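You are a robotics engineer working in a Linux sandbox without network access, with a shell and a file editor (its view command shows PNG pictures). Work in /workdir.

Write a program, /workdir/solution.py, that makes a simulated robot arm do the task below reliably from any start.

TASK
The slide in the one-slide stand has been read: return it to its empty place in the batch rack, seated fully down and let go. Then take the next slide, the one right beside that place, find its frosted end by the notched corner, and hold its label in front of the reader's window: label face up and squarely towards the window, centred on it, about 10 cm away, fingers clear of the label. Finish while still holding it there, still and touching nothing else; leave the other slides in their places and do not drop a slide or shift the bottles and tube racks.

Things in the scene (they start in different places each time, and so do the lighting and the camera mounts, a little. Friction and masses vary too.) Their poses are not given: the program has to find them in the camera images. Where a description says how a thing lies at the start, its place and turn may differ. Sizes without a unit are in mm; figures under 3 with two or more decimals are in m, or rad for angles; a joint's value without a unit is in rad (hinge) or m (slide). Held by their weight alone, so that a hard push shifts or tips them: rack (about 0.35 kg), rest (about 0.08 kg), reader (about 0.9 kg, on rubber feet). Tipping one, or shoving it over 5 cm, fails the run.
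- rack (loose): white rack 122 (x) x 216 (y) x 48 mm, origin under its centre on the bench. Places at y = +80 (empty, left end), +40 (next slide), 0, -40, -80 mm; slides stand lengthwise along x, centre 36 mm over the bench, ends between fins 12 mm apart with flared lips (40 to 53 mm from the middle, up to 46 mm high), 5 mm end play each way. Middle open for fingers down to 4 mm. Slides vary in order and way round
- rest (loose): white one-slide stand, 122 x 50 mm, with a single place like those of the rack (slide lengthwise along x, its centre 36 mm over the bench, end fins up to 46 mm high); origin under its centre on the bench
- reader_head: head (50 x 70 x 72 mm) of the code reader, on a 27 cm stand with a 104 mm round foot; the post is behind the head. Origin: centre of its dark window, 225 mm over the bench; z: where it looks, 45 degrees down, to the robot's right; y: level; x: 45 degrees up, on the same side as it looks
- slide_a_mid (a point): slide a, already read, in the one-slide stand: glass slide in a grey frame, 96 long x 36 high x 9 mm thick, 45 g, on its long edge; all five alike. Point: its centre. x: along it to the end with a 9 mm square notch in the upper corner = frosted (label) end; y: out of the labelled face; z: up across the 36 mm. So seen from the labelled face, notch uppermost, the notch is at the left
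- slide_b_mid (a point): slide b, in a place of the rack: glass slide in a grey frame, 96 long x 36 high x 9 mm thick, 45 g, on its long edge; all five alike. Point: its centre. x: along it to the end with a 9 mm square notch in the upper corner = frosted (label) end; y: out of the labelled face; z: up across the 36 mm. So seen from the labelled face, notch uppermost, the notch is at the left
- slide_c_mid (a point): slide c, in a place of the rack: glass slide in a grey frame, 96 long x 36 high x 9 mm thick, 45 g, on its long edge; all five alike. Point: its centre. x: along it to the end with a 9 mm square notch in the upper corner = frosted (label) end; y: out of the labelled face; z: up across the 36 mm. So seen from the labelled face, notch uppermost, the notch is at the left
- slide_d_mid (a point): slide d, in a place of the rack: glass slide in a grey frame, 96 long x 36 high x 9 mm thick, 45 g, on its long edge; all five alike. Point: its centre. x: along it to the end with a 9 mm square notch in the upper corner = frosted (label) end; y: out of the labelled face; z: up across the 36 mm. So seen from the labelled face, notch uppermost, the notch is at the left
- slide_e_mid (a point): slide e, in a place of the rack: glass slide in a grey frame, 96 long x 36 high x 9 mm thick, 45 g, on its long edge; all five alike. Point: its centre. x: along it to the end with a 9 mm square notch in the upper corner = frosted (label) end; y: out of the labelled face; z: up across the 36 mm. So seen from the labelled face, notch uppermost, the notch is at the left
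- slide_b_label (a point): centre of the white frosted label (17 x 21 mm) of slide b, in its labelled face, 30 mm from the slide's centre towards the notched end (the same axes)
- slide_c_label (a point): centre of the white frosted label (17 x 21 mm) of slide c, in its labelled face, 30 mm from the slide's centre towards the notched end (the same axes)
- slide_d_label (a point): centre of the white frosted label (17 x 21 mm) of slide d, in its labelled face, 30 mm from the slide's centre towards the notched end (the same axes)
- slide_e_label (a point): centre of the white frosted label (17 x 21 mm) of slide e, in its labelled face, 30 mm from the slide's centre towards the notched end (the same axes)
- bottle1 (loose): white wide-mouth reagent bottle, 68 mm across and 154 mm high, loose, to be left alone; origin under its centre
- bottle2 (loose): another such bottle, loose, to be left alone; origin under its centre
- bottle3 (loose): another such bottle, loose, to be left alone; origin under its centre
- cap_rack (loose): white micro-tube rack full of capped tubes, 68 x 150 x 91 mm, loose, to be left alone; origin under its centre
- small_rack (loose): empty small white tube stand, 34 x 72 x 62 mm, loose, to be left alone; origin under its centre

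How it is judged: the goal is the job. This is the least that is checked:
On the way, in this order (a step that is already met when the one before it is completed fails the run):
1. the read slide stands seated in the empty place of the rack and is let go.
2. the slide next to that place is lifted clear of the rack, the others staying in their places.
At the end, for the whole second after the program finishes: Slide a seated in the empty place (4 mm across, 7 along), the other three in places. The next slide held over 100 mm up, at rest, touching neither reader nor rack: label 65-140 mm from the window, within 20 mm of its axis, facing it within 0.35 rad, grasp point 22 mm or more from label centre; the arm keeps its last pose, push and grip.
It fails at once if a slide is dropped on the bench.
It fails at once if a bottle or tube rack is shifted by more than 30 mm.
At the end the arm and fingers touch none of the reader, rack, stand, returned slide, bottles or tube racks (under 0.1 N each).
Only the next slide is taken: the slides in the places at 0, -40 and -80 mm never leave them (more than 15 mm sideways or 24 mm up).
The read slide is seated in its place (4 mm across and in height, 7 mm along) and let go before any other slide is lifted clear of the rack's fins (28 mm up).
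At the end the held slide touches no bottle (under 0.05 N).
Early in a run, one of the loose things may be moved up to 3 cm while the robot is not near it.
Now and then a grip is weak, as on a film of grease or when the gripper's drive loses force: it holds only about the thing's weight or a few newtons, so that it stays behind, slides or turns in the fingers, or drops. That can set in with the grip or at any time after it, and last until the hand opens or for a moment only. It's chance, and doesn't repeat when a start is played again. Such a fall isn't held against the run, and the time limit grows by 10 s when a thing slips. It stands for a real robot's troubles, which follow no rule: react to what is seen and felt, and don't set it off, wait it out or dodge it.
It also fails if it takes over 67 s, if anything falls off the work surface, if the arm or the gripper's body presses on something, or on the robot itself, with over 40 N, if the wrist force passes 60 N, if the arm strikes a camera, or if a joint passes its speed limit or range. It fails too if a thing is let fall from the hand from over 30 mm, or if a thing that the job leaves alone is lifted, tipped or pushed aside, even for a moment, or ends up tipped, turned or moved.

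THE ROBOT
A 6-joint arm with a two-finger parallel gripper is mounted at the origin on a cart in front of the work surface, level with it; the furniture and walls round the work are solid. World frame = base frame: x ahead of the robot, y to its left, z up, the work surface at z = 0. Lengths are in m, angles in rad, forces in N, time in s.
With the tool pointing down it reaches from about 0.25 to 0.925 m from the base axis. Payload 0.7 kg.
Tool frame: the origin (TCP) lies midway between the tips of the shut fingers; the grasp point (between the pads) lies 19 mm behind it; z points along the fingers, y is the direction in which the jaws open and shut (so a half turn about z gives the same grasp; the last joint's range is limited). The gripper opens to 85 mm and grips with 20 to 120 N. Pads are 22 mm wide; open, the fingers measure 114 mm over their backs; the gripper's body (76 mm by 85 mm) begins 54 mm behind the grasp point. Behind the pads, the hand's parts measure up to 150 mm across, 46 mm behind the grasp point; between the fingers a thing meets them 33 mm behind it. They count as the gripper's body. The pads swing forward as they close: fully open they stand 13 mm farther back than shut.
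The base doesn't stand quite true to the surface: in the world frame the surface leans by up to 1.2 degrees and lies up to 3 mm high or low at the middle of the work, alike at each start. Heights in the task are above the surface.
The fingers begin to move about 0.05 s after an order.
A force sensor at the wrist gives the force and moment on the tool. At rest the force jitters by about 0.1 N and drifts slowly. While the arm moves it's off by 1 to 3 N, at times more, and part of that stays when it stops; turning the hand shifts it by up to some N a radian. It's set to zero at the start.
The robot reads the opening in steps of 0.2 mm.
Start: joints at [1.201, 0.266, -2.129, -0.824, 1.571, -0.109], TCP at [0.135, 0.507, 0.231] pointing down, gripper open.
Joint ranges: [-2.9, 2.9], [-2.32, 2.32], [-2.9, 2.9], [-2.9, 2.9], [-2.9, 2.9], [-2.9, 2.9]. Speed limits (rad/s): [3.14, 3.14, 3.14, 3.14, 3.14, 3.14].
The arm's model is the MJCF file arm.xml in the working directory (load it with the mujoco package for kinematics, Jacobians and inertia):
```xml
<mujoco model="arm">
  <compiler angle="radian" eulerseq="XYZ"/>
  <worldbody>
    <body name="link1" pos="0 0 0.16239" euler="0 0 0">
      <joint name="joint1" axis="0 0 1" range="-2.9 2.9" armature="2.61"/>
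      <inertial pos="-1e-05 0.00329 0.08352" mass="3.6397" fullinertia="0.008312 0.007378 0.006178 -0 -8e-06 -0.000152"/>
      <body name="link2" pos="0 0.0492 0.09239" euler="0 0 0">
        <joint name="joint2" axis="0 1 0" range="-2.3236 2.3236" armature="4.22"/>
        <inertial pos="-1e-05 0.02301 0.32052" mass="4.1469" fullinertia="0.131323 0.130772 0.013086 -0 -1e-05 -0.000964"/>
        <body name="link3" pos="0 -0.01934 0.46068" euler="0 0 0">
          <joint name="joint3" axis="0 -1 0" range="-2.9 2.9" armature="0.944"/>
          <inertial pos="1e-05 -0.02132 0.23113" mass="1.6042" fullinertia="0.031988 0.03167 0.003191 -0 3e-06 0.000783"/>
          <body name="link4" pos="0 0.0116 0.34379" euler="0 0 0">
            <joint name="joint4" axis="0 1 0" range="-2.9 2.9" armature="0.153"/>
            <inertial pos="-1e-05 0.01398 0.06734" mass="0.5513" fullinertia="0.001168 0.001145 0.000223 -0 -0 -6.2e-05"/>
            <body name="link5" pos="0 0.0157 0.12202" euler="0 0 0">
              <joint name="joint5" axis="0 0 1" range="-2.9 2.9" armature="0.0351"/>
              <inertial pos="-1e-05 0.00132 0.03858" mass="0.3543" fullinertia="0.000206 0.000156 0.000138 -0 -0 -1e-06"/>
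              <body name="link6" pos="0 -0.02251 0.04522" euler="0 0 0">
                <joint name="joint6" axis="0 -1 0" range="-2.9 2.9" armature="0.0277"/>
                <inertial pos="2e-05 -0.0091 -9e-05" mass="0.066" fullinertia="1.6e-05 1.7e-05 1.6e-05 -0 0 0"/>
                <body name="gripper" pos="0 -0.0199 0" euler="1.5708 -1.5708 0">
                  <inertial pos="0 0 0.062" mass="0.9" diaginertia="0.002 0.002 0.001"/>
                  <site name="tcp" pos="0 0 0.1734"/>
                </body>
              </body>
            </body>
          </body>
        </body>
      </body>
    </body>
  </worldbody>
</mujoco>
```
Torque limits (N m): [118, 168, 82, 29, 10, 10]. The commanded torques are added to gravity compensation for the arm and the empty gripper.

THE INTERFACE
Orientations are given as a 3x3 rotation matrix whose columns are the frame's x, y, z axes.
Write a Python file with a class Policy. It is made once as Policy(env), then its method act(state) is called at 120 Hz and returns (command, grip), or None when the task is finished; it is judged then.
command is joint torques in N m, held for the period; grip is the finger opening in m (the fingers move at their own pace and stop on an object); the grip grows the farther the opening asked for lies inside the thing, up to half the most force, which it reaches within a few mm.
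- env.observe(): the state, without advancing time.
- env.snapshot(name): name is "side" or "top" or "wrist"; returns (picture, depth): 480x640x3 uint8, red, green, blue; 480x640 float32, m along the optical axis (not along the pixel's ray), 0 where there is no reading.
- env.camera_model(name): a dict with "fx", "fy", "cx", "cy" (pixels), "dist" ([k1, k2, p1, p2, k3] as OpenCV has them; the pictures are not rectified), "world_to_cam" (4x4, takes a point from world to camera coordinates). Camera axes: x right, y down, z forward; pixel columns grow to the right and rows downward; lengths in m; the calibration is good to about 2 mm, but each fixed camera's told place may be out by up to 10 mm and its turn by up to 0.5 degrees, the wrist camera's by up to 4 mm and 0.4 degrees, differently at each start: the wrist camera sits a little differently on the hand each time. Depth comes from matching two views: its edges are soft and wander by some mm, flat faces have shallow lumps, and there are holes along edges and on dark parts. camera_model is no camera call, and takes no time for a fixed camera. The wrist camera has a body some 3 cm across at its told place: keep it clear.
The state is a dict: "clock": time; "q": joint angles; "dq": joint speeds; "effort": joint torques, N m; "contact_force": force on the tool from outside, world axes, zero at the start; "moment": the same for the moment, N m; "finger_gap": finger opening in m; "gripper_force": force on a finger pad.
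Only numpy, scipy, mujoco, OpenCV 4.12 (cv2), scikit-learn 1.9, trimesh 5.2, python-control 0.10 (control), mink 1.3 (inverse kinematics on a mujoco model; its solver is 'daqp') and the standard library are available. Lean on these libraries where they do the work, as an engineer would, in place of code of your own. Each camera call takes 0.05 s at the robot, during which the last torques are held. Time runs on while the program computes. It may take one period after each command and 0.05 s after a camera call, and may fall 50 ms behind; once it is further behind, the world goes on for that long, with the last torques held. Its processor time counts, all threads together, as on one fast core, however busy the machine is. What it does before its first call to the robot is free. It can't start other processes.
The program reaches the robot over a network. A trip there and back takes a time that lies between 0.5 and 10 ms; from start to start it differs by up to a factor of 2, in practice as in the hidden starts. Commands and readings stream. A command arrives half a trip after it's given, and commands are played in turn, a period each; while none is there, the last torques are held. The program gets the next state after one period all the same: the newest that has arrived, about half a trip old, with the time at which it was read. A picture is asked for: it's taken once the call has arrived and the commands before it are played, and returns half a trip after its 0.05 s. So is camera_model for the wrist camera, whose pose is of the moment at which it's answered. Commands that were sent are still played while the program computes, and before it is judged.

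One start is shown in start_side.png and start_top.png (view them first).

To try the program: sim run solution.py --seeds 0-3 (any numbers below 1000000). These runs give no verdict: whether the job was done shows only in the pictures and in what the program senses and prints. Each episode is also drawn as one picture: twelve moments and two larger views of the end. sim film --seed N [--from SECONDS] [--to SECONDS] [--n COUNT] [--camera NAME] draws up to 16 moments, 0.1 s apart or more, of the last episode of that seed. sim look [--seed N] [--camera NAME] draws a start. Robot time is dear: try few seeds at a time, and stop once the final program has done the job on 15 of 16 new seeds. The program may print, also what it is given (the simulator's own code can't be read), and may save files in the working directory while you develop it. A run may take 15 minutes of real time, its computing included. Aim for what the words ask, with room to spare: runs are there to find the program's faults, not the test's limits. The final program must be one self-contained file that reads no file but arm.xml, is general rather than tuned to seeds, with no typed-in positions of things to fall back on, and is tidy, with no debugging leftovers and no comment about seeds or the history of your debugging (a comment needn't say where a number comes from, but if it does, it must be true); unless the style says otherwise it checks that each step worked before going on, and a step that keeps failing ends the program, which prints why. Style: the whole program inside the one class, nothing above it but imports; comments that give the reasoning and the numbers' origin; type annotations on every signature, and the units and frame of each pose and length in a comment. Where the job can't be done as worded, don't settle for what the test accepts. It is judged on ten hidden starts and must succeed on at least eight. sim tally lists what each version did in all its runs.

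View /workdir/start_side.png

View /workdir/start_top.png

```bash
cd /workdir; ls -la; cat arm.xml; sim --help; sim run --help; sim look --help; sim film --help; nproc; python -V
```

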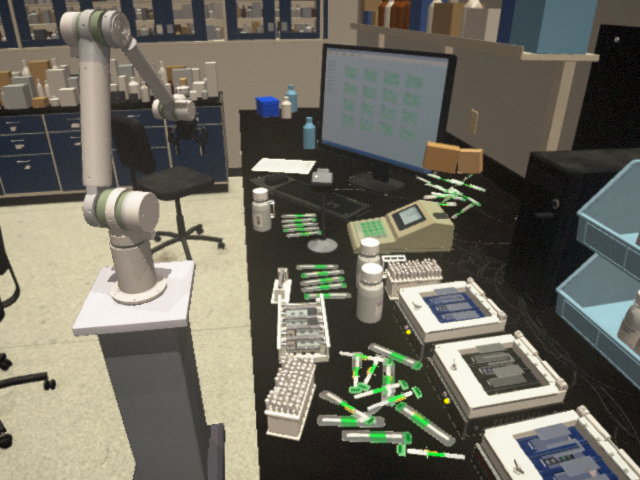

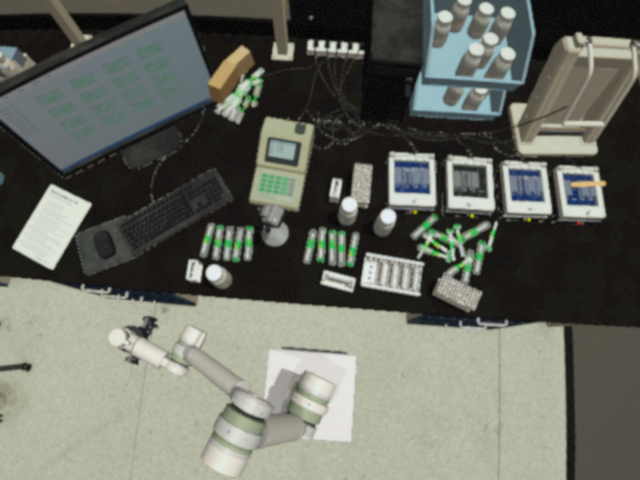

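```text
total 984
drwxr-xr-x  3 agent agent   4096 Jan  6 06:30 .
drwxr-xr-x 23 root  root    4096 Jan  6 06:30 ..
-rw-r--r--  1 agent agent   2070 Jan  1  1970 arm.xml
drwxr-xr-x  2 agent agent   4096 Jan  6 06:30 pics
-rw-r--r--  1 agent agent 534050 Jan  1  1970 start_side.png
-rw-r--r--  1 agent agent 451972 Jan  1  1970 start_top.png
<mujoco model="arm">
  <compiler angle="radian" eulerseq="XYZ"/>
  <worldbody>
    <body name="link1" pos="0 0 0.16239" euler="0 0 0">
      <joint name="joint1" axis="0 0 1" range="-2.9 2.9" armature="2.61"/>
      <inertial pos="-1e-05 0.00329 0.08352" mass="3.6397" fullinertia="0.008312 0.007378 0.006178 -0 -8e-06 -0.000152"/>
      <body name="link2" pos="0 0.0492 0.09239" euler="0 0 0">
        <joint name="joint2" axis="0 1 0" range="-2.3236 2.3236" armature="4.22"/>
        <inertial pos="-1e-05 0.02301 0.32052" mass="4.1469" fullinertia="0.131323 0.130772 0.013086 -0 -1e-05 -0.000964"/>
        <body name="link3" pos="0 -0.01934 0.46068" euler="0 0 0">
          <joint name="joint3" axis="0 -1 0" range="-2.9 2.9" armature="0.944"/>
          <inertial pos="1e-05 -0.02132 0.23113" mass="1.6042" fullinertia="0.031988 0.03167 0.003191 -0 3e-06 0.000783"/>
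          <body name="link4" pos="0 0.0116 0.34379" euler="0 0 0">
            <joint name="joint4" axis="0 1 0" range="-2.9 2.9" armature="0.153"/>
            <inertial pos="-1e-05 0.01398 0.06734" mass="0.5513" fullinertia="0.001168 0.001145 0.000223 -0 -0 -6.2e-05"/>
            <body name="link5" pos="0 0.0157 0.12202" euler="0 0 0">
              <joint name="joint5" axis="0 0 1" range="-2.9 2.9" armature="0.0351"/>
              <inertial pos="-1e-05 0.00132 0.03858" mass="0.3543" fullinertia="0.000206 0.000156 0.000138 -0 -0 -1e-06"/>
              <body name="link6" pos="0 -0.02251 0.04522" euler="0 0 0">
                <joint name="joint6" axis="0 -1 0" range="-2.9 2.9" armature="0.0277"/>
                <inertial pos="2e-05 -0.0091 -9e-05" mass="0.066" fullinertia="1.6e-05 1.7e-05 1.6e-05 -0 0 0"/>
                <body name="gripper" pos="0 -0.0199 0" euler="1.5708 -1.5708 0">
                  <inertial pos="0 0 0.062" mass="0.9" diaginertia="0.002 0.002 0.001"/>
                  <site name="tcp" pos="0 0 0.1734"/>
                </body>
              </body>
            </body>
          </body>
        </body>
      </body>
    </body>
  </worldbody>
</mujoco>usage: sim [-h] {run,look,film,tally} ...

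positional arguments:
  {run,look,film,tally}

options:
  -h, --help            show this help message and exit
usage: sim run [-h] [--seeds SEEDS] [--film] program

positional arguments:
  program

options:
  -h, --help     show this help message and exit
  --seeds SEEDS
  --film
usage: sim look [-h] [--seed SEED] [--camera CAMERA]

options:
  -h, --help       show this help message and exit
  --seed SEED
  --camera CAMERA
usage: sim film [-h] [--seed SEED] [--from START] [--to STOP] [--n N]
                [--camera CAMERA]

options:
  -h, --help       show this help message and exit
  --seed SEED
  --from START
  --to STOP
  --n N
  --camera CAMERA
4
Python 3.13.15
```

```bash
cd /workdir; for s in 1 2 3; do sim look --seed $s; done; sim look --seed 1 --camera wrist; ls pics
```

```text
picture: /workdir/pics/look_1.png
picture: /workdir/pics/look_2.png
picture: /workdir/pics/look_3.png
picture: /workdir/pics/look_4.png
look_1.png
look_2.png
look_3.png
look_4.png
```

View /workdir/pics/look_1.png

View /workdir/pics/look_2.png

View /workdir/pics/look_4.png

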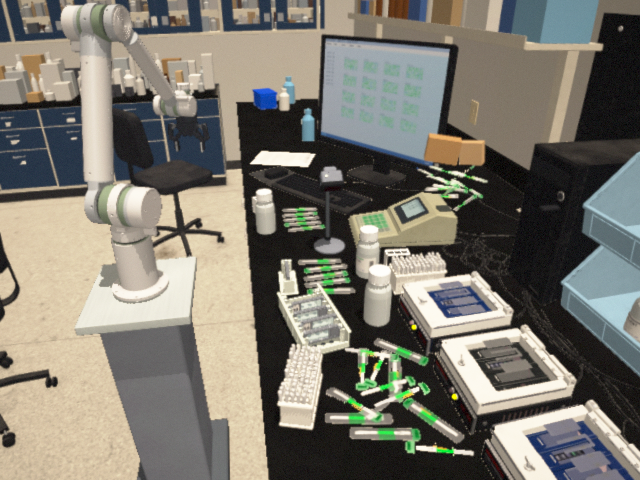

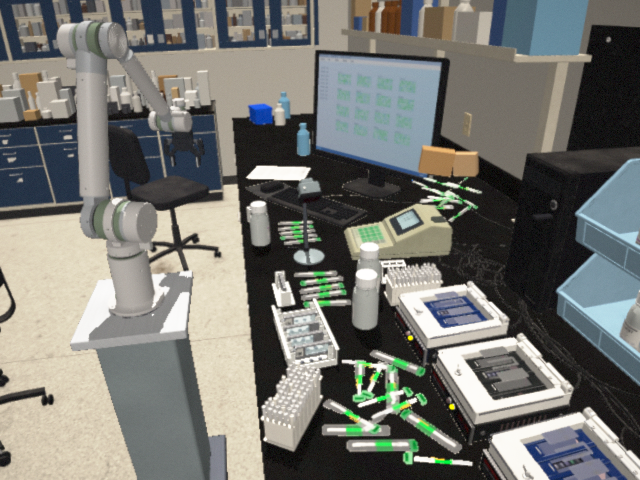

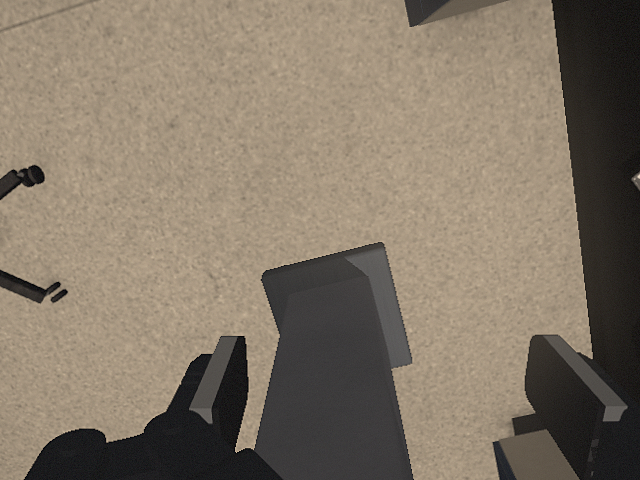

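```bash
cd /workdir; mkdir -p data; cat > probe1.py <<'E'
import numpy as np, pickle, time, os
class Policy:
    def __init__(s, env):
        d={}
        d['state']=env.observe()
        for n in ['side','top','wrist']:
            d[n]=(env.snapshot(n),env.camera_model(n))
        d['state2']=env.observe()
        k=len([f for f in os.listdir('data') if f.startswith('p1_')])
        pickle.dump(d,open(f'data/p1_{k}_{os.getpid()}.pkl','wb'))
        np.set_printoptions(precision=4,suppress=True)
        print(d['state'],d['state2'])
        for n in ['side','top','wrist']: print(n,d[n][1])
    def act(s,st): return None
E
sim run probe1.py --seeds 0-5; ls data
```

```text
seed 0: ran (1.47 s)
  peaks (forces smoothed over 0.04 s; joint_speed as a share of its limit): {'wrist_N': 0.04, 'joint_speed': 0.0}
  printed:
    {'clock': 0.0, 'q': array([ 1.2009,  0.2662, -2.129 , -0.8231,  1.5708, -0.1091]), 'dq': array([ 0.001 , -0.0006, -0.002 , -0.0008, -0.0017, -0.0001]), 'effort': array([  0.3239, -16.9129,   9.0717,  -2.5304,   0.0092,   0.0086]), 'contact_force': array([0., 0., 0.]), 'moment': array([-0.0001, -0.0009,  0.0006]), 'gripper_force': 0.0, 'finger_gap': 0.08536200000000001} {'clock': 0.1667, 'q': array([ 1.2009,  0.2662, -2.1291, -0.8231,  1.5708, -0.1091]), 'dq': array([-0.    ,  0.0003,  0.0023,  0.0011, -0.0012,  0.0008]), 'effort': array([  0.3132, -17.0082,   9.1544,  -2.4839,   0.0089,  -0.0226]), 'contact_force': array([ 0.0375, -0.0104,  0.012 ]), 'moment': array([0.0047, 0.0098, 0.0008]), 'gripper_force': 0.0, 'finger_gap': 0.08536200000000001}
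    side {'fx': 453.3949345349863, 'fy': 453.3949345349863, 'cx': 314.7287294205887, 'cy': 234.32077841207214, 'dist': array([-0.0639,  0.    ,  0.    ,  0.    ,  0.    ]), 'world_to_cam': array([[ 0.9822, -0.1878, -0.0069, -0.5065],
           [-0.0873, -0.4238, -0.9015,  0.1755],
           [ 0.1664,  0.8861, -0.4326,  1.3015],
           [ 0.    ,  0.    ,  0.    ,  1.    ]])}
    top {'fx': 435.91118335095643, 'fy': 435.91118335095643, 'cx': 319.55362383638413, 'cy': 234.0021682882858, 'dist': array([-0.0994,  0.    ,  0.    ,  0.    ,  0.    ]), 'world_to_cam': array([[ 0.0252, -0.9997, -0.0039, -0.004 ],
           [-0.9649, -0.0233, -0.2616,  0.5565],
           [ 0.2614,  0.0103, -0.9652,  1.5361],
           [ 0.    ,  0.    ,  0.    ,  1.    ]])}
    wrist {'fx': 480.7364815809627, 'fy': 480.7364815809627, 'cx': 327.07376140165746, 'cy': 243.45867058952706, 'dist': array([-0.0206,  0.    ,  0.    ,  0.    ,  0.    ]), 'world_to_cam': array([[ 0.9666, -0.2564,  0.0001,  0.019 ],
           [-0.2447, -0.9221,  0.2997,  0.4611],
           [-0.0767, -0.2897, -0.954 ,  0.5361],
           [ 0.    ,  0.    ,  0.    ,  1.    ]])}
seed 1: ran (1.47 s)
  peaks (forces smoothed over 0.04 s; joint_speed as a share of its limit): {'wrist_N': 0.04, 'joint_speed': 0.0}
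  printed:
    {'clock': 0.0, 'q': array([ 1.2009,  0.2662, -2.1291, -0.8231,  1.5708, -0.1091]), 'dq': array([-0.0004,  0.0004, -0.0017, -0.0001,  0.0022,  0.0017]), 'effort': array([  0.3285, -16.9408,   9.0823,  -2.5272,   0.0328,   0.0199]), 'contact_force': array([0., 0., 0.]), 'moment': array([0.0109, 0.0073, 0.0041]), 'gripper_force': 0.0, 'finger_gap': 0.08536200000000001} {'clock': 0.1667, 'q': array([ 1.2009,  0.2662, -2.1291, -0.8231,  1.5708, -0.1091]), 'dq': array([-0.0003,  0.0008,  0.0002,  0.003 , -0.0003, -0.0009]), 'effort': array([  0.3104, -17.0332,   9.139 ,  -2.5149,   0.0275,  -0.0007]), 'contact_force': array([-0.012 ,  0.04  , -0.0196]), 'moment': array([-0.0043, -0.0016,  0.0075]), 'gripper_force': 0.0, 'finger_gap': 0.08536200000000001}
    side {'fx': 453.3949345349863, 'fy': 453.3949345349863, 'cx': 314.7287294205887, 'cy': 234.32077841207214, 'dist': array([-0.0639,  0.    ,  0.    ,  0.    ,  0.    ]), 'world_to_cam': array([[ 0.9849, -0.1731,  0.0061, -0.5157],
           [-0.0751, -0.4584, -0.8856,  0.1444],
           [ 0.1561,  0.8717, -0.4645,  1.3152],
           [ 0.    ,  0.    ,  0.    ,  1.    ]])}
    top {'fx': 435.91118335095643, 'fy': 435.91118335095643, 'cx': 319.55362383638413, 'cy': 234.0021682882858, 'dist': array([-0.0994,  0.    ,  0.    ,  0.    ,  0.    ]), 'world_to_cam': array([[-0.0239, -0.9996, -0.0162,  0.0133],
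           [-0.9701,  0.0271, -0.2411,  0.5177],
           [ 0.2414,  0.0099, -0.9704,  1.541 ],
           [ 0.    ,  0.    ,  0.    ,  1.    ]])}
    wrist {'fx': 480.7364815809627, 'fy': 480.7364815809627, 'cx': 327.07376140165746, 'cy': 243.45867058952706, 'dist': array([-0.0206,  0.    ,  0.    ,  0.    ,  0.    ]), 'world_to_cam': array([[ 0.9666, -0.2564,  0.0001,  0.0191],
           [-0.2447, -0.9221,  0.2997,  0.4611],
           [-0.0767, -0.2897, -0.954 ,  0.5361],
           [ 0.    ,  0.    ,  0.    ,  1.    ]])}
seed 2: ran (1.47 s)
  peaks (forces smoothed over 0.04 s; joint_speed as a share of its limit): {'wrist_N': 0.04, 'joint_speed': 0.0}
  printed:
    {'clock': 0.0, 'q': array([ 1.2009,  0.2662, -2.1291, -0.8231,  1.5708, -0.1091]), 'dq': array([-0.0006, -0.0009,  0.0013,  0.0007,  0.0012, -0.0015]), 'effort': array([  0.324 , -16.9596,   9.0709,  -2.5308,   0.0112,  -0.0153]), 'contact_force': array([0., 0., 0.]), 'moment': array([-0.0002,  0.0016,  0.0012]), 'gripper_force': 0.0, 'finger_gap': 0.08536200000000001} {'clock': 0.1667, 'q': array([ 1.2009,  0.2662, -2.1291, -0.8231,  1.5708, -0.1091]), 'dq': array([ 0.0011,  0.0016,  0.0001, -0.0005, -0.    , -0.0006]), 'effort': array([  0.2821, -17.0401,   9.1637,  -2.519 ,   0.04  ,  -0.0076]), 'contact_force': array([-0.0177, -0.0088, -0.0069]), 'moment': array([-0.0137,  0.0111,  0.016 ]), 'gripper_force': 0.0, 'finger_gap': 0.08536200000000001}
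    side {'fx': 453.3949345349863, 'fy': 453.3949345349863, 'cx': 314.7287294205887, 'cy': 234.32077841207214, 'dist': array([-0.0639,  0.    ,  0.    ,  0.    ,  0.    ]), 'world_to_cam': array([[ 0.9841, -0.1774,  0.0037, -0.5254],
           [-0.0726, -0.4217, -0.9038,  0.1958],
           [ 0.1619,  0.8892, -0.4279,  1.3062],
           [ 0.    ,  0.    ,  0.    ,  1.    ]])}
    top {'fx': 435.91118335095643, 'fy': 435.91118335095643, 'cx': 319.55362383638413, 'cy': 234.0021682882858, 'dist': array([-0.0994,  0.    ,  0.    ,  0.    ,  0.    ]), 'world_to_cam': array([[ 0.0052, -0.9999, -0.015 , -0.0014],
           [-0.9659, -0.0011, -0.2589,  0.5436],
           [ 0.2588,  0.0158, -0.9658,  1.5663],
           [ 0.    ,  0.    ,  0.    ,  1.    ]])}
    wrist {'fx': 480.7364815809627, 'fy': 480.7364815809627, 'cx': 327.07376140165746, 'cy': 243.45867058952706, 'dist': array([-0.0206,  0.    ,  0.    ,  0.    ,  0.    ]), 'world_to_cam': array([[ 0.9666, -0.2564,  0.0001,  0.019 ],
           [-0.2447, -0.9221,  0.2997,  0.4611],
           [-0.0767, -0.2897, -0.954 ,  0.5361],
           [ 0.    ,  0.    ,  0.    ,  1.    ]])}
seed 3: ran (1.47 s)
  peaks (forces smoothed over 0.04 s; joint_speed as a share of its limit): {'wrist_N': 0.04, 'joint_speed': 0.0}
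  printed:
    {'clock': 0.0, 'q': array([ 1.2009,  0.2662, -2.1291, -0.8231,  1.5708, -0.1091]), 'dq': array([-0.001 ,  0.001 ,  0.0002,  0.0011, -0.0004, -0.0011]), 'effort': array([  0.3061, -16.9912,   9.0661,  -2.5069,   0.0212,  -0.003 ]), 'contact_force': array([0., 0., 0.]), 'moment': array([-0.0086,  0.0013,  0.0066]), 'gripper_force': 0.0, 'finger_gap': 0.08536200000000001} {'clock': 0.1667, 'q': array([ 1.2009,  0.2662, -2.1291, -0.8231,  1.5708, -0.1091]), 'dq': array([ 0.0005,  0.0018, -0.0009, -0.0005, -0.0003, -0.0002]), 'effort': array([  0.3054, -17.0227,   9.1615,  -2.533 ,   0.0079,   0.0441]), 'contact_force': array([-0.0483, -0.034 , -0.0191]), 'moment': array([0.0033, 0.0002, 0.004 ]), 'gripper_force': 0.0, 'finger_gap': 0.08536200000000001}
    side {'fx': 453.3949345349863, 'fy': 453.3949345349863, 'cx': 314.7287294205887, 'cy': 234.32077841207214, 'dist': array([-0.0639,  0.    ,  0.    ,  0.    ,  0.    ]), 'world_to_cam': array([[ 0.9835, -0.1754,  0.0451, -0.5294],
           [-0.0392, -0.4489, -0.8927,  0.141 ],
           [ 0.1768,  0.8762, -0.4484,  1.3047],
           [ 0.    ,  0.    ,  0.    ,  1.    ]])}
    top {'fx': 435.91118335095643, 'fy': 435.91118335095643, 'cx': 319.55362383638413, 'cy': 234.0021682882858, 'dist': array([-0.0994,  0.    ,  0.    ,  0.    ,  0.    ]), 'world_to_cam': array([[ 0.0435, -0.9991, -0.0017, -0.0287],
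           [-0.9681, -0.0417, -0.2471,  0.5364],
           [ 0.2468,  0.0124, -0.969 ,  1.5638],
           [ 0.    ,  0.    ,  0.    ,  1.    ]])}
    wrist {'fx': 480.7364815809627, 'fy': 480.7364815809627, 'cx': 327.07376140165746, 'cy': 243.45867058952706, 'dist': array([-0.0206,  0.    ,  0.    ,  0.    ,  0.    ]), 'world_to_cam': array([[ 0.9666, -0.2564,  0.0001,  0.019 ],
           [-0.2447, -0.9221,  0.2997,  0.4611],
           [-0.0767, -0.2897, -0.954 ,  0.5361],
           [ 0.    ,  0.    ,  0.    ,  1.    ]])}
seed 4: ran (1.47 s)
  peaks (forces smoothed over 0.04 s; joint_speed as a share of its limit): {'wrist_N': 0.04, 'joint_speed': 0.0}
  printed:
    {'clock': 0.0, 'q': array([ 1.2009,  0.2662, -2.1291, -0.8231,  1.5708, -0.1091]), 'dq': array([-0.0002,  0.0005, -0.0006, -0.0009, -0.0009,  0.0004]), 'effort': array([  0.3203, -16.9762,   9.066 ,  -2.5224,  -0.0079,  -0.0116]), 'contact_force': array([0., 0., 0.]), 'moment': array([ 0.0015, -0.0029,  0.0133]), 'gripper_force': 0.0, 'finger_gap': 0.08536200000000001} {'clock': 0.1667, 'q': array([ 1.2009,  0.2662, -2.1291, -0.8231,  1.5708, -0.1091]), 'dq': array([ 0.0002, -0.0001,  0.0005,  0.0016, -0.0019,  0.0007]), 'effort': array([  0.2799, -17.0291,   9.1723,  -2.4837,  -0.0022,  -0.005 ]), 'contact_force': array([-0.0226,  0.0014, -0.031 ]), 'moment': array([-0.0147,  0.0026, -0.0035]), 'gripper_force': 0.0, 'finger_gap': 0.08536200000000001}
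    side {'fx': 453.3949345349863, 'fy': 453.3949345349863, 'cx': 314.7287294205887, 'cy': 234.32077841207214, 'dist': array([-0.0639,  0.    ,  0.    ,  0.    ,  0.    ]), 'world_to_cam': array([[ 0.9837, -0.1762,  0.0347, -0.5293],
           [-0.0476, -0.4422, -0.8957,  0.1621],
           [ 0.1732,  0.8794, -0.4434,  1.3054],
           [ 0.    ,  0.    ,  0.    ,  1.    ]])}
    top {'fx': 435.91118335095643, 'fy': 435.91118335095643, 'cx': 319.55362383638413, 'cy': 234.0021682882858, 'dist': array([-0.0994,  0.    ,  0.    ,  0.    ,  0.    ]), 'world_to_cam': array([[-0.034 , -0.9993, -0.0136,  0.0082],
           [-0.9643,  0.0364, -0.2622,  0.553 ],
           [ 0.2625,  0.0042, -0.9649,  1.5236],
           [ 0.    ,  0.    ,  0.    ,  1.    ]])}
    wrist {'fx': 480.7364815809627, 'fy': 480.7364815809627, 'cx': 327.07376140165746, 'cy': 243.45867058952706, 'dist': array([-0.0206,  0.    ,  0.    ,  0.    ,  0.    ]), 'world_to_cam': array([[ 0.9666, -0.2564,  0.0001,  0.0191],
           [-0.2447, -0.9221,  0.2997,  0.4611],
           [-0.0767, -0.2897, -0.954 ,  0.5361],
           [ 0.    ,  0.    ,  0.    ,  1.    ]])}
seed 5: ran (1.47 s)
  peaks (forces smoothed over 0.04 s; joint_speed as a share of its limit): {'wrist_N': 0.04, 'joint_speed': 0.0}
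  printed:
    {'clock': 0.0, 'q': array([ 1.2009,  0.2662, -2.1291, -0.8231,  1.5708, -0.1091]), 'dq': array([ 0.0006,  0.0022, -0.001 , -0.0018,  0.0006, -0.0001]), 'effort': array([  0.3224, -17.0153,   9.0446,  -2.5125,  -0.0136,   0.01  ]), 'contact_force': array([0., 0., 0.]), 'moment': array([-0.0128, -0.0045, -0.0011]), 'gripper_force': 0.0, 'finger_gap': 0.08536200000000001} {'clock': 0.1667, 'q': array([ 1.2009,  0.2662, -2.1291, -0.8231,  1.5708, -0.1091]), 'dq': array([-0.0003, -0.0009,  0.0024,  0.001 , -0.0002,  0.0006]), 'effort': array([  0.3025, -17.051 ,   9.1541,  -2.4788,  -0.0034,   0.001 ]), 'contact_force': array([ 0.0307, -0.0067, -0.0484]), 'moment': array([0.0169, 0.0151, 0.0058]), 'gripper_force': 0.0, 'finger_gap': 0.08536200000000001}
    side {'fx': 453.3949345349863, 'fy': 453.3949345349863, 'cx': 314.7287294205887, 'cy': 234.32077841207214, 'dist': array([-0.0639,  0.    ,  0.    ,  0.    ,  0.    ]), 'world_to_cam': array([[ 0.9877, -0.1564, -0.0005, -0.5027],
           [-0.0679, -0.4262, -0.9021,  0.1775],
           [ 0.1409,  0.891 , -0.4316,  1.3211],
           [ 0.    ,  0.    ,  0.    ,  1.    ]])}
    top {'fx': 435.91118335095643, 'fy': 435.91118335095643, 'cx': 319.55362383638413, 'cy': 234.0021682882858, 'dist': array([-0.0994,  0.    ,  0.    ,  0.    ,  0.    ]), 'world_to_cam': array([[-0.005 , -0.9999, -0.0095, -0.0028],
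           [-0.9635,  0.0073, -0.2678,  0.5456],
           [ 0.2678,  0.0078, -0.9634,  1.5568],
           [ 0.    ,  0.    ,  0.    ,  1.    ]])}
    wrist {'fx': 480.7364815809627, 'fy': 480.7364815809627, 'cx': 327.07376140165746, 'cy': 243.45867058952706, 'dist': array([-0.0206,  0.    ,  0.    ,  0.    ,  0.    ]), 'world_to_cam': array([[ 0.9666, -0.2564,  0.0001,  0.019 ],
           [-0.2447, -0.9221,  0.2997,  0.4611],
           [-0.0767, -0.2897, -0.954 ,  0.5361],
           [ 0.    ,  0.    ,  0.    ,  1.    ]])}
6 run
p1_0_986.pkl
p1_1_985.pkl
p1_2_983.pkl
p1_3_981.pkl
p1_4_1018.pkl
p1_5_1015.pkl
```

```bash
cd /workdir; cat > u.py <<'E'
import numpy as np, cv2, pickle, glob, mujoco
np.set_printoptions(precision=4,suppress=True,linewidth=150)
def KD(c): return np.array([[c['fx'],0,c['cx']],[0,c['fy'],c['cy']],[0,0,1]]),np.array(c['dist'])
def cloud(dep,c):
    K,D=KD(c); v,u=np.mgrid[:480,:640]
    n=cv2.undistortPoints(np.stack([u,v],-1).reshape(-1,1,2).astype(float),K,D).reshape(480,640,2)
    P=np.dstack([n*dep[...,None],dep]); T=np.linalg.inv(c['world_to_cam'])
    return P@T[:3,:3].T+T[:3,3]
def proj(P,c):
    K,D=KD(c); T=np.array(c['world_to_cam'])
    return cv2.projectPoints(np.asarray(P,float).reshape(-1,3)@T[:3,:3].T+T[:3,3],np.zeros(3),np.zeros(3),K,D)[0].reshape(-1,2)
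def hmap(P,rgb,ok,x0=.2,x1=.75,y0=-.55,y1=.5,r=.004):
    H=np.full((int((x1-x0)/r),int((y1-y0)/r)),-.02); C=np.zeros(H.shape+(3,),np.uint8)
    p=P[ok];c=rgb[ok];o=np.argsort(p[:,2]);p=p[o];c=c[o]
    i=((x1-p[:,0])/r).astype(int);j=((y1-p[:,1])/r).astype(int);m=(i>=0)&(j>=0)&(i<H.shape[0])&(j<H.shape[1])&(p[:,2]<.32)
    H[i[m],j[m]]=p[m,2];C[i[m],j[m]]=c[m];return H,C
def col(H,lo,hi): return cv2.applyColorMap(np.clip((H-lo)/(hi-lo)*255,0,255).astype(np.uint8),cv2.COLORMAP_TURBO)
m=mujoco.MjModel.from_xml_path('arm.xml');d=mujoco.MjData(m)
def fk(q):
    d.qpos[:]=q;mujoco.mj_kinematics(m,d);T=np.eye(4);T[:3,:3]=d.site_xmat[0].reshape(3,3);T[:3,3]=d.site_xpos[0];return T
E
cat > a1.py <<'E'
from u import *
rows=[]
for f in sorted(glob.glob('data/p1_*'))[:6]:
    D=pickle.load(open(f,'rb'))
    T=fk(D['state']['q']);
    print(np.linalg.inv(T)@np.linalg.inv(D['wrist'][1]['world_to_cam']))
    row=[]
    for n in ['top','side']:
        (rgb,dep),c=D[n];P=cloud(dep,c);H,C=hmap(P,rgb,dep>0,r=.005)
        row+= [C[...,::-1],col(H,-.02,.15)]
    rows.append(np.hstack(row))
print(T)
cv2.imwrite('pics/a.png',cv2.resize(np.vstack(rows),None,fx=2,fy=2,interpolation=0))
(rgb,dep),c=D['top'];P=cloud(dep,c)
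cv2.imwrite('pics/b.png',cv2.resize(np.vstack([rgb[170:330,170:510,::-1],col(np.where(dep>0,P[...,2],-1),-.02,.12)[170:330,170:510]]),None,fx=4,fy=4,interpolation=0))
E
python a1.py
```

View /workdir/pics/a.png

View /workdir/pics/b.png

```text
[[ 0.0015 -0.9544 -0.2984  0.0757]
 [ 1.      0.0013  0.0007 -0.02  ]
 [-0.0003 -0.2984  0.9544 -0.1426]
 [ 0.      0.      0.      1.    ]]
[[ 0.0015 -0.9544 -0.2984  0.0757]
 [ 1.      0.0014  0.0007 -0.02  ]
 [-0.0003 -0.2984  0.9544 -0.1426]
 [ 0.      0.      0.      1.    ]]
[[ 0.0015 -0.9544 -0.2984  0.0757]
 [ 1.      0.0014  0.0007 -0.02  ]
 [-0.0003 -0.2984  0.9544 -0.1426]
 [ 0.      0.      0.      1.    ]]
[[ 0.0015 -0.9544 -0.2984  0.0757]
 [ 1.      0.0013  0.0007 -0.02  ]
 [-0.0003 -0.2984  0.9544 -0.1426]
 [ 0.      0.      0.      1.    ]]
[[ 0.0015 -0.9544 -0.2984  0.0757]
 [ 1.      0.0013  0.0007 -0.02  ]
 [-0.0003 -0.2984  0.9544 -0.1426]
 [ 0.      0.      0.      1.    ]]
[[ 0.0015 -0.9544 -0.2984  0.0757]
 [ 1.      0.0013  0.0007 -0.02  ]
 [-0.0003 -0.2984  0.9544 -0.1426]
 [ 0.      0.      0.      1.    ]]
[[ 0.2579  0.9662 -0.0005  0.1353]
 [ 0.9662 -0.2579 -0.0013  0.5069]
 [-0.0014 -0.0002 -1.      0.2308]
 [ 0.      0.      0.      1.    ]]
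```

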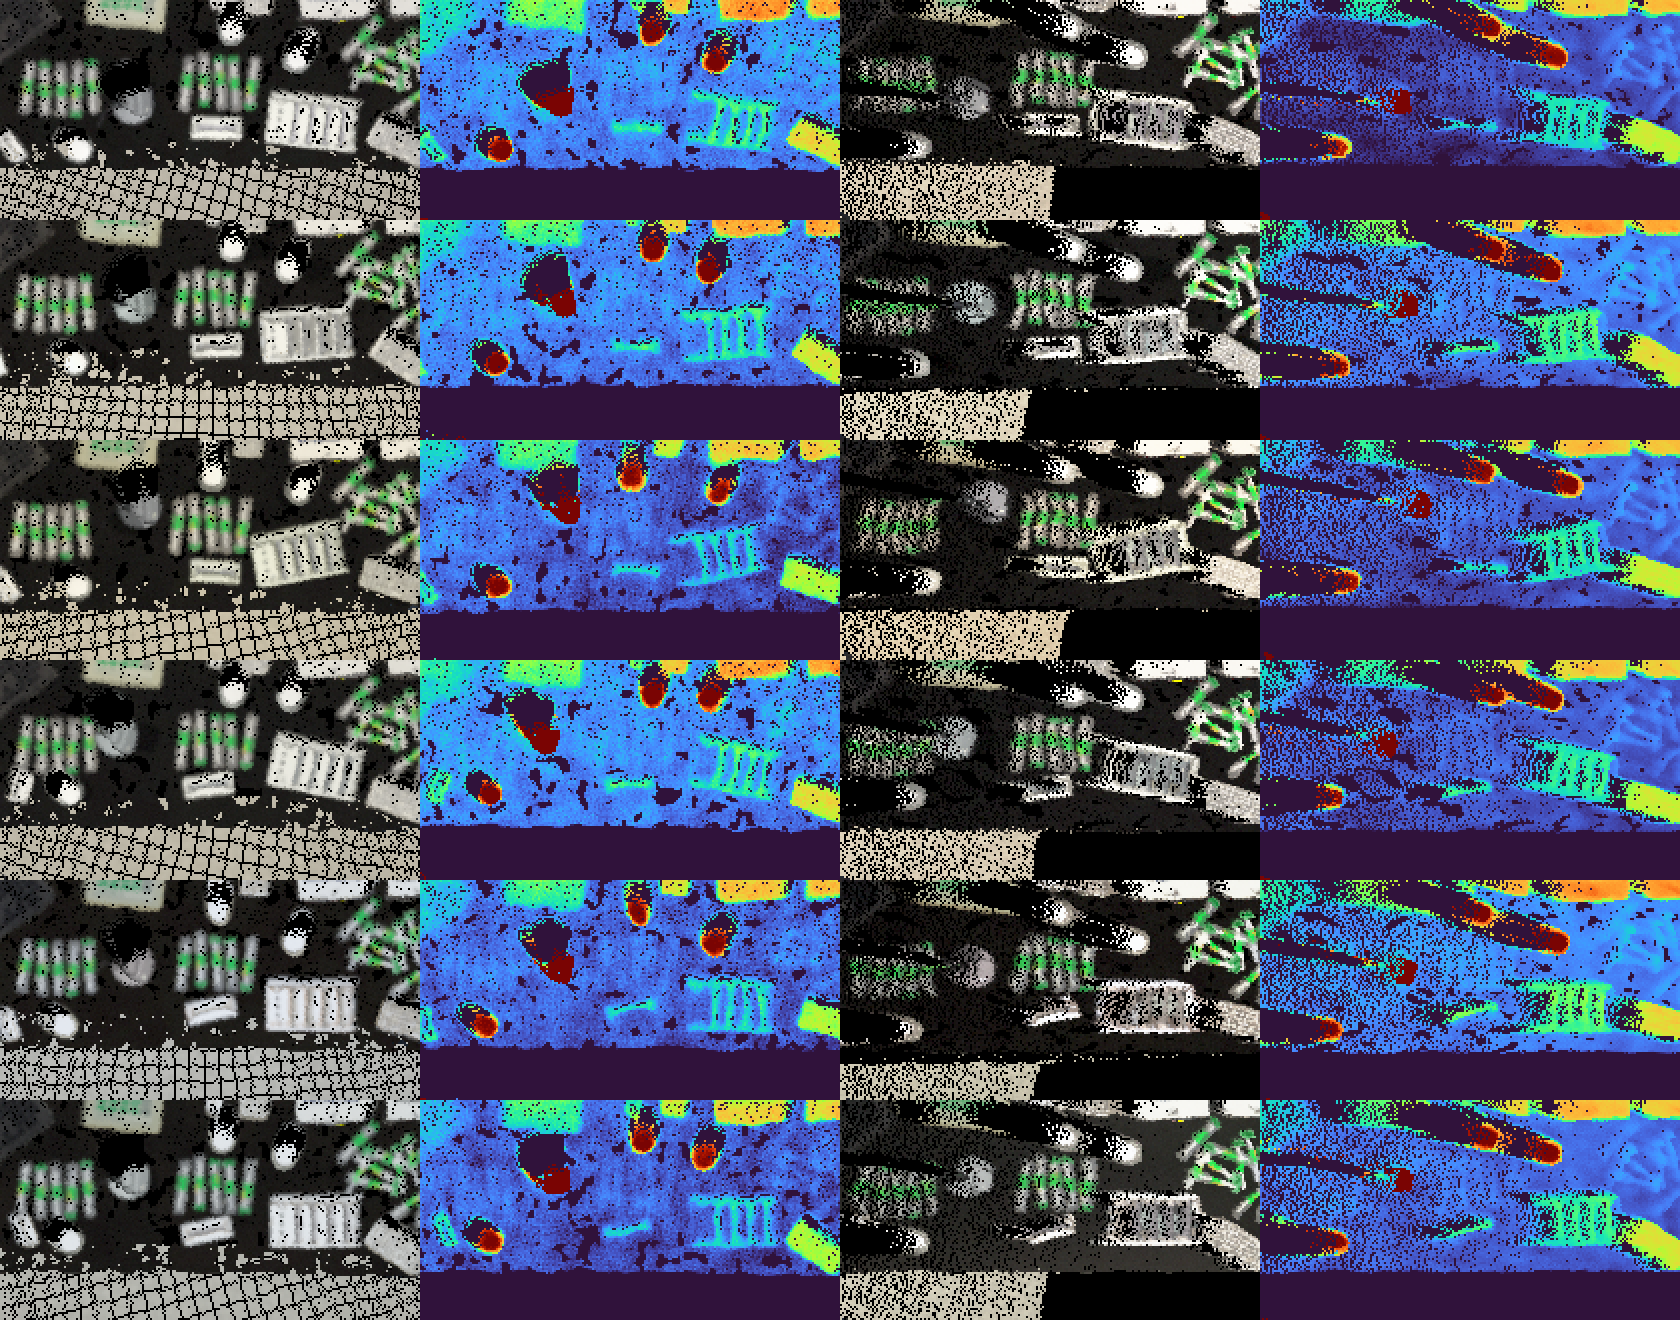

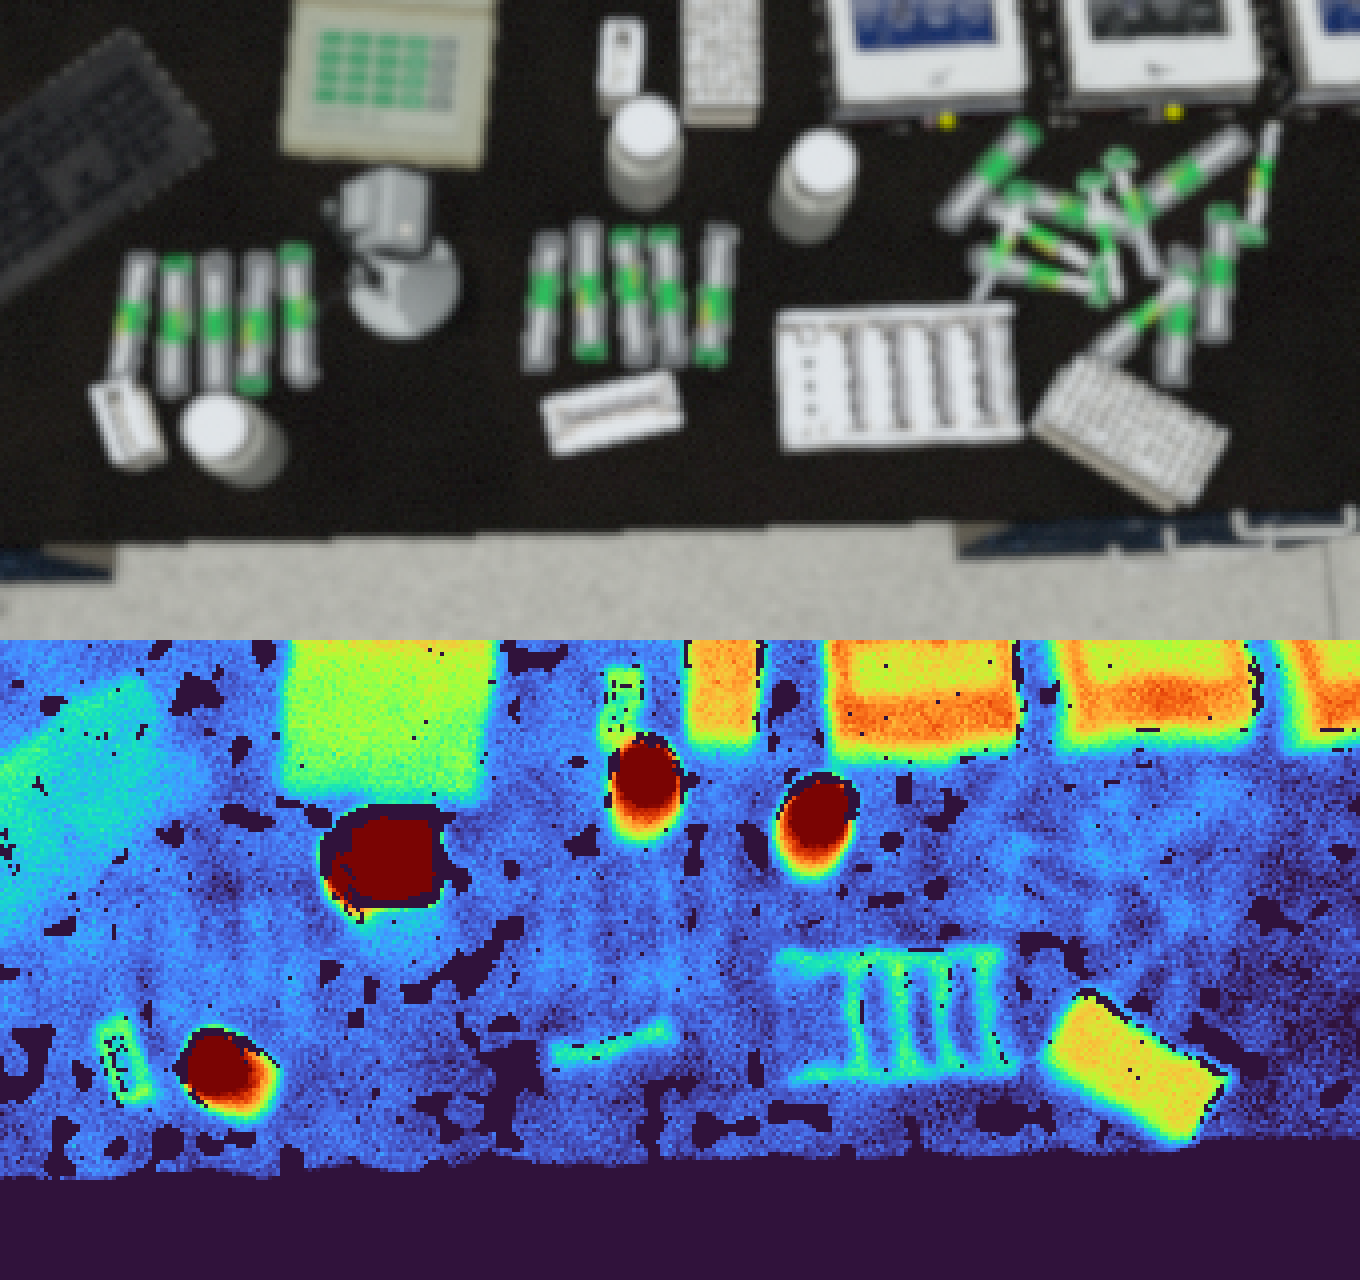

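```bash
cd /workdir; cat > probe2.py <<'E'
import numpy as np, pickle, os, mujoco
from scipy.spatial.transform import Rotation as Rot
class Policy:
    def __init__(s, env):
        s.env=env; s.m=mujoco.MjModel.from_xml_path('arm.xml'); s.d=mujoco.MjData(s.m)
        s.st=env.observe(); s.qd=np.array(s.st['q']); s.I=np.zeros(6); s.grip=.085; s.log=[]; s.shots=[]
        s.g=s.run()
    def fk(s,q):
        s.d.qpos[:]=q;mujoco.mj_kinematics(s.m,s.d);mujoco.mj_comPos(s.m,s.d);return s.d.site_xpos[0].copy(),s.d.site_xmat[0].reshape(3,3).copy()
    def ik(s,p,R,q):
        q=q.copy();J=np.zeros((6,6))
        for _ in range(100):
            p0,R0=s.fk(q);e=np.r_[p-p0,Rot.from_matrix(R@R0.T).as_rotvec()]
            if np.abs(e).max()<1e-6:break
            mujoco.mj_jacSite(s.m,s.d,J[:3],J[3:],0);dq=np.linalg.solve(J.T@J+1e-6*np.eye(6),J.T@e);q+=dq*min(1,.3/np.abs(dq).max())
        return q
    def tau(s,qd,vd,ad):
        q,v=s.st['q'],s.st['dq'];s.d.qpos[:]=q;s.d.qvel[:]=vd;s.m.opt.gravity[:]=0;mujoco.mj_forward(s.m,s.d)
        M=np.zeros((6,6));mujoco.mj_fullM(s.m,s.d,M) if False else None
        for i in range(6):
            e=np.zeros(6);e[i]=1;r=np.zeros(6);mujoco.mj_mulM(s.m,s.d,r,e);M[i]=r
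        w=22.;e=qd-q
        s.I+=M@(w*w*5*e)/120
        t=M@(ad+w*w*e+1.7*w*(vd-v))+s.d.qfrc_bias+s.I
        s.log.append(np.r_[s.st['clock'],qd,q,vd,v,t,s.I,s.st['contact_force'],s.st['moment'],s.st['finger_gap'],s.st['gripper_force']])
        return t
    def mj(s,q1,T=None):
        q0=s.qd.copy();T=T or max(.6,np.abs(q1-q0).max()*1.875/1.8);t0=s.st['clock']
        while True:
            u=min(1,(s.st['clock']-t0)/T);D=q1-q0
            s.qd=q0+D*(10*u**3-15*u**4+6*u**5)
            yield s.tau(s.qd,D*(30*u**2-60*u**3+30*u**4)/T,D*(60*u-180*u**2+120*u**3)/T**2)
            if u>=1:break
    def hold(s,T):
        for _ in range(int(T*120)): yield s.tau(s.qd,np.zeros(6),np.zeros(6))
    def shot(s):
        yield from s.hold(.35)
        yield s.I.copy()
        st=s.st;a=s.env.snapshot('wrist');c=s.env.camera_model('wrist');s.shots.append((a,c,st,s.env.observe()))
        yield s.I.copy()
    def go(s,p,yaw,tilt=0,roll=0):
        R=Rot.from_euler('z',yaw).as_matrix()@np.diag([1.,-1,-1])@Rot.from_euler('y',tilt).as_matrix()@Rot.from_euler('x',roll).as_matrix()
        seed=np.array([np.arctan2(p[1],p[0]),.27,-2.1,-.82,1.57,np.arctan2(p[1],p[0])-yaw])
        q=s.ik(np.array(p),R,seed);print(q.round(2));assert np.abs(q).max()<2.85
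        yield from s.mj(q)
    def run(s):
        s.top=(s.env.snapshot('top'),s.env.camera_model('top'))
        yield s.I
        yield from s.shot()
        yield from s.go([.2,.45,.38],1.0)
        yield from s.go([.46,.1,.38],0);yield from s.shot()
        yield from s.go([.46,-.02,.3],0)
        yield from s.go([.46,.0,.2],1.57,.9);yield from s.shot()
        yield from s.go([.46,.0,.17],1.57,1.2);yield from s.shot()
        yield from s.go([.42,-.03,.16],1.57);yield from s.shot()
        s.grip=.03
        yield from s.go([.42,-.03,.10],1.57);yield from s.shot()
        yield from s.go([.40,-.03,.12],0);yield from s.shot()
        yield from s.go([.42,-.18,.18],0);yield from s.shot()
        s.grip=0.0
        yield from s.go([.42,-.16,.10],0);yield from s.shot()
        s.grip=.085
        yield from s.go([.42,-.2,.15],1.57);yield from s.shot()
        yield from s.go([.42,-.18,.12],1.57,-.3);yield from s.shot()
        k=len([f for f in os.listdir('data') if f.startswith('p2_')])
        pickle.dump((s.shots,np.array(s.log),s.top),open(f'data/p2_{k}.pkl','wb'))
    def act(s,st):
        s.st=st;t=next(s.g,None)
        return None if t is None else (t,s.grip)
E
python -c "import mujoco;print(mujoco.__version__)"; sim run probe2.py --seeds 0; ls pics
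```

```text
3.10.0
seed 0: ran (18.15 s)
  peaks (forces smoothed over 0.04 s; joint_speed as a share of its limit): {'wrist_N': 2.77, 'joint_speed': 0.58}
  printed:
    [ 1.04 -0.   -1.93 -0.36  1.57  0.04]
    [ 0.09 -0.05 -1.97 -0.35  1.57  0.09]
    [-0.17  0.02 -2.17 -0.62  1.57 -0.17]
    [-0.47  0.3  -2.21 -0.42  2.34 -2.25]
    [-0.53  0.46 -2.09 -0.07  2.51 -2.58]
    [-0.21  0.28 -2.5  -1.21  1.57 -1.78]
    [-0.21  0.5  -2.56 -1.49  1.57 -1.78]
    [-0.22  0.41 -2.6  -1.44  1.57 -0.22]
    [-0.53  0.27 -2.38 -1.08  1.57 -0.53]
    [-0.49  0.52 -2.48 -1.42  1.57 -0.49]
    [-0.57  0.37 -2.39 -1.19  1.57 -2.14]
    [-0.4   0.54 -2.52 -1.61  1.3  -1.99]
seed 0 drawn, picture: /workdir/pics/film_7_0.png
1 run
a.png
b.png
film_7_0.png
look_1.png
look_2.png
look_3.png
look_4.png
```

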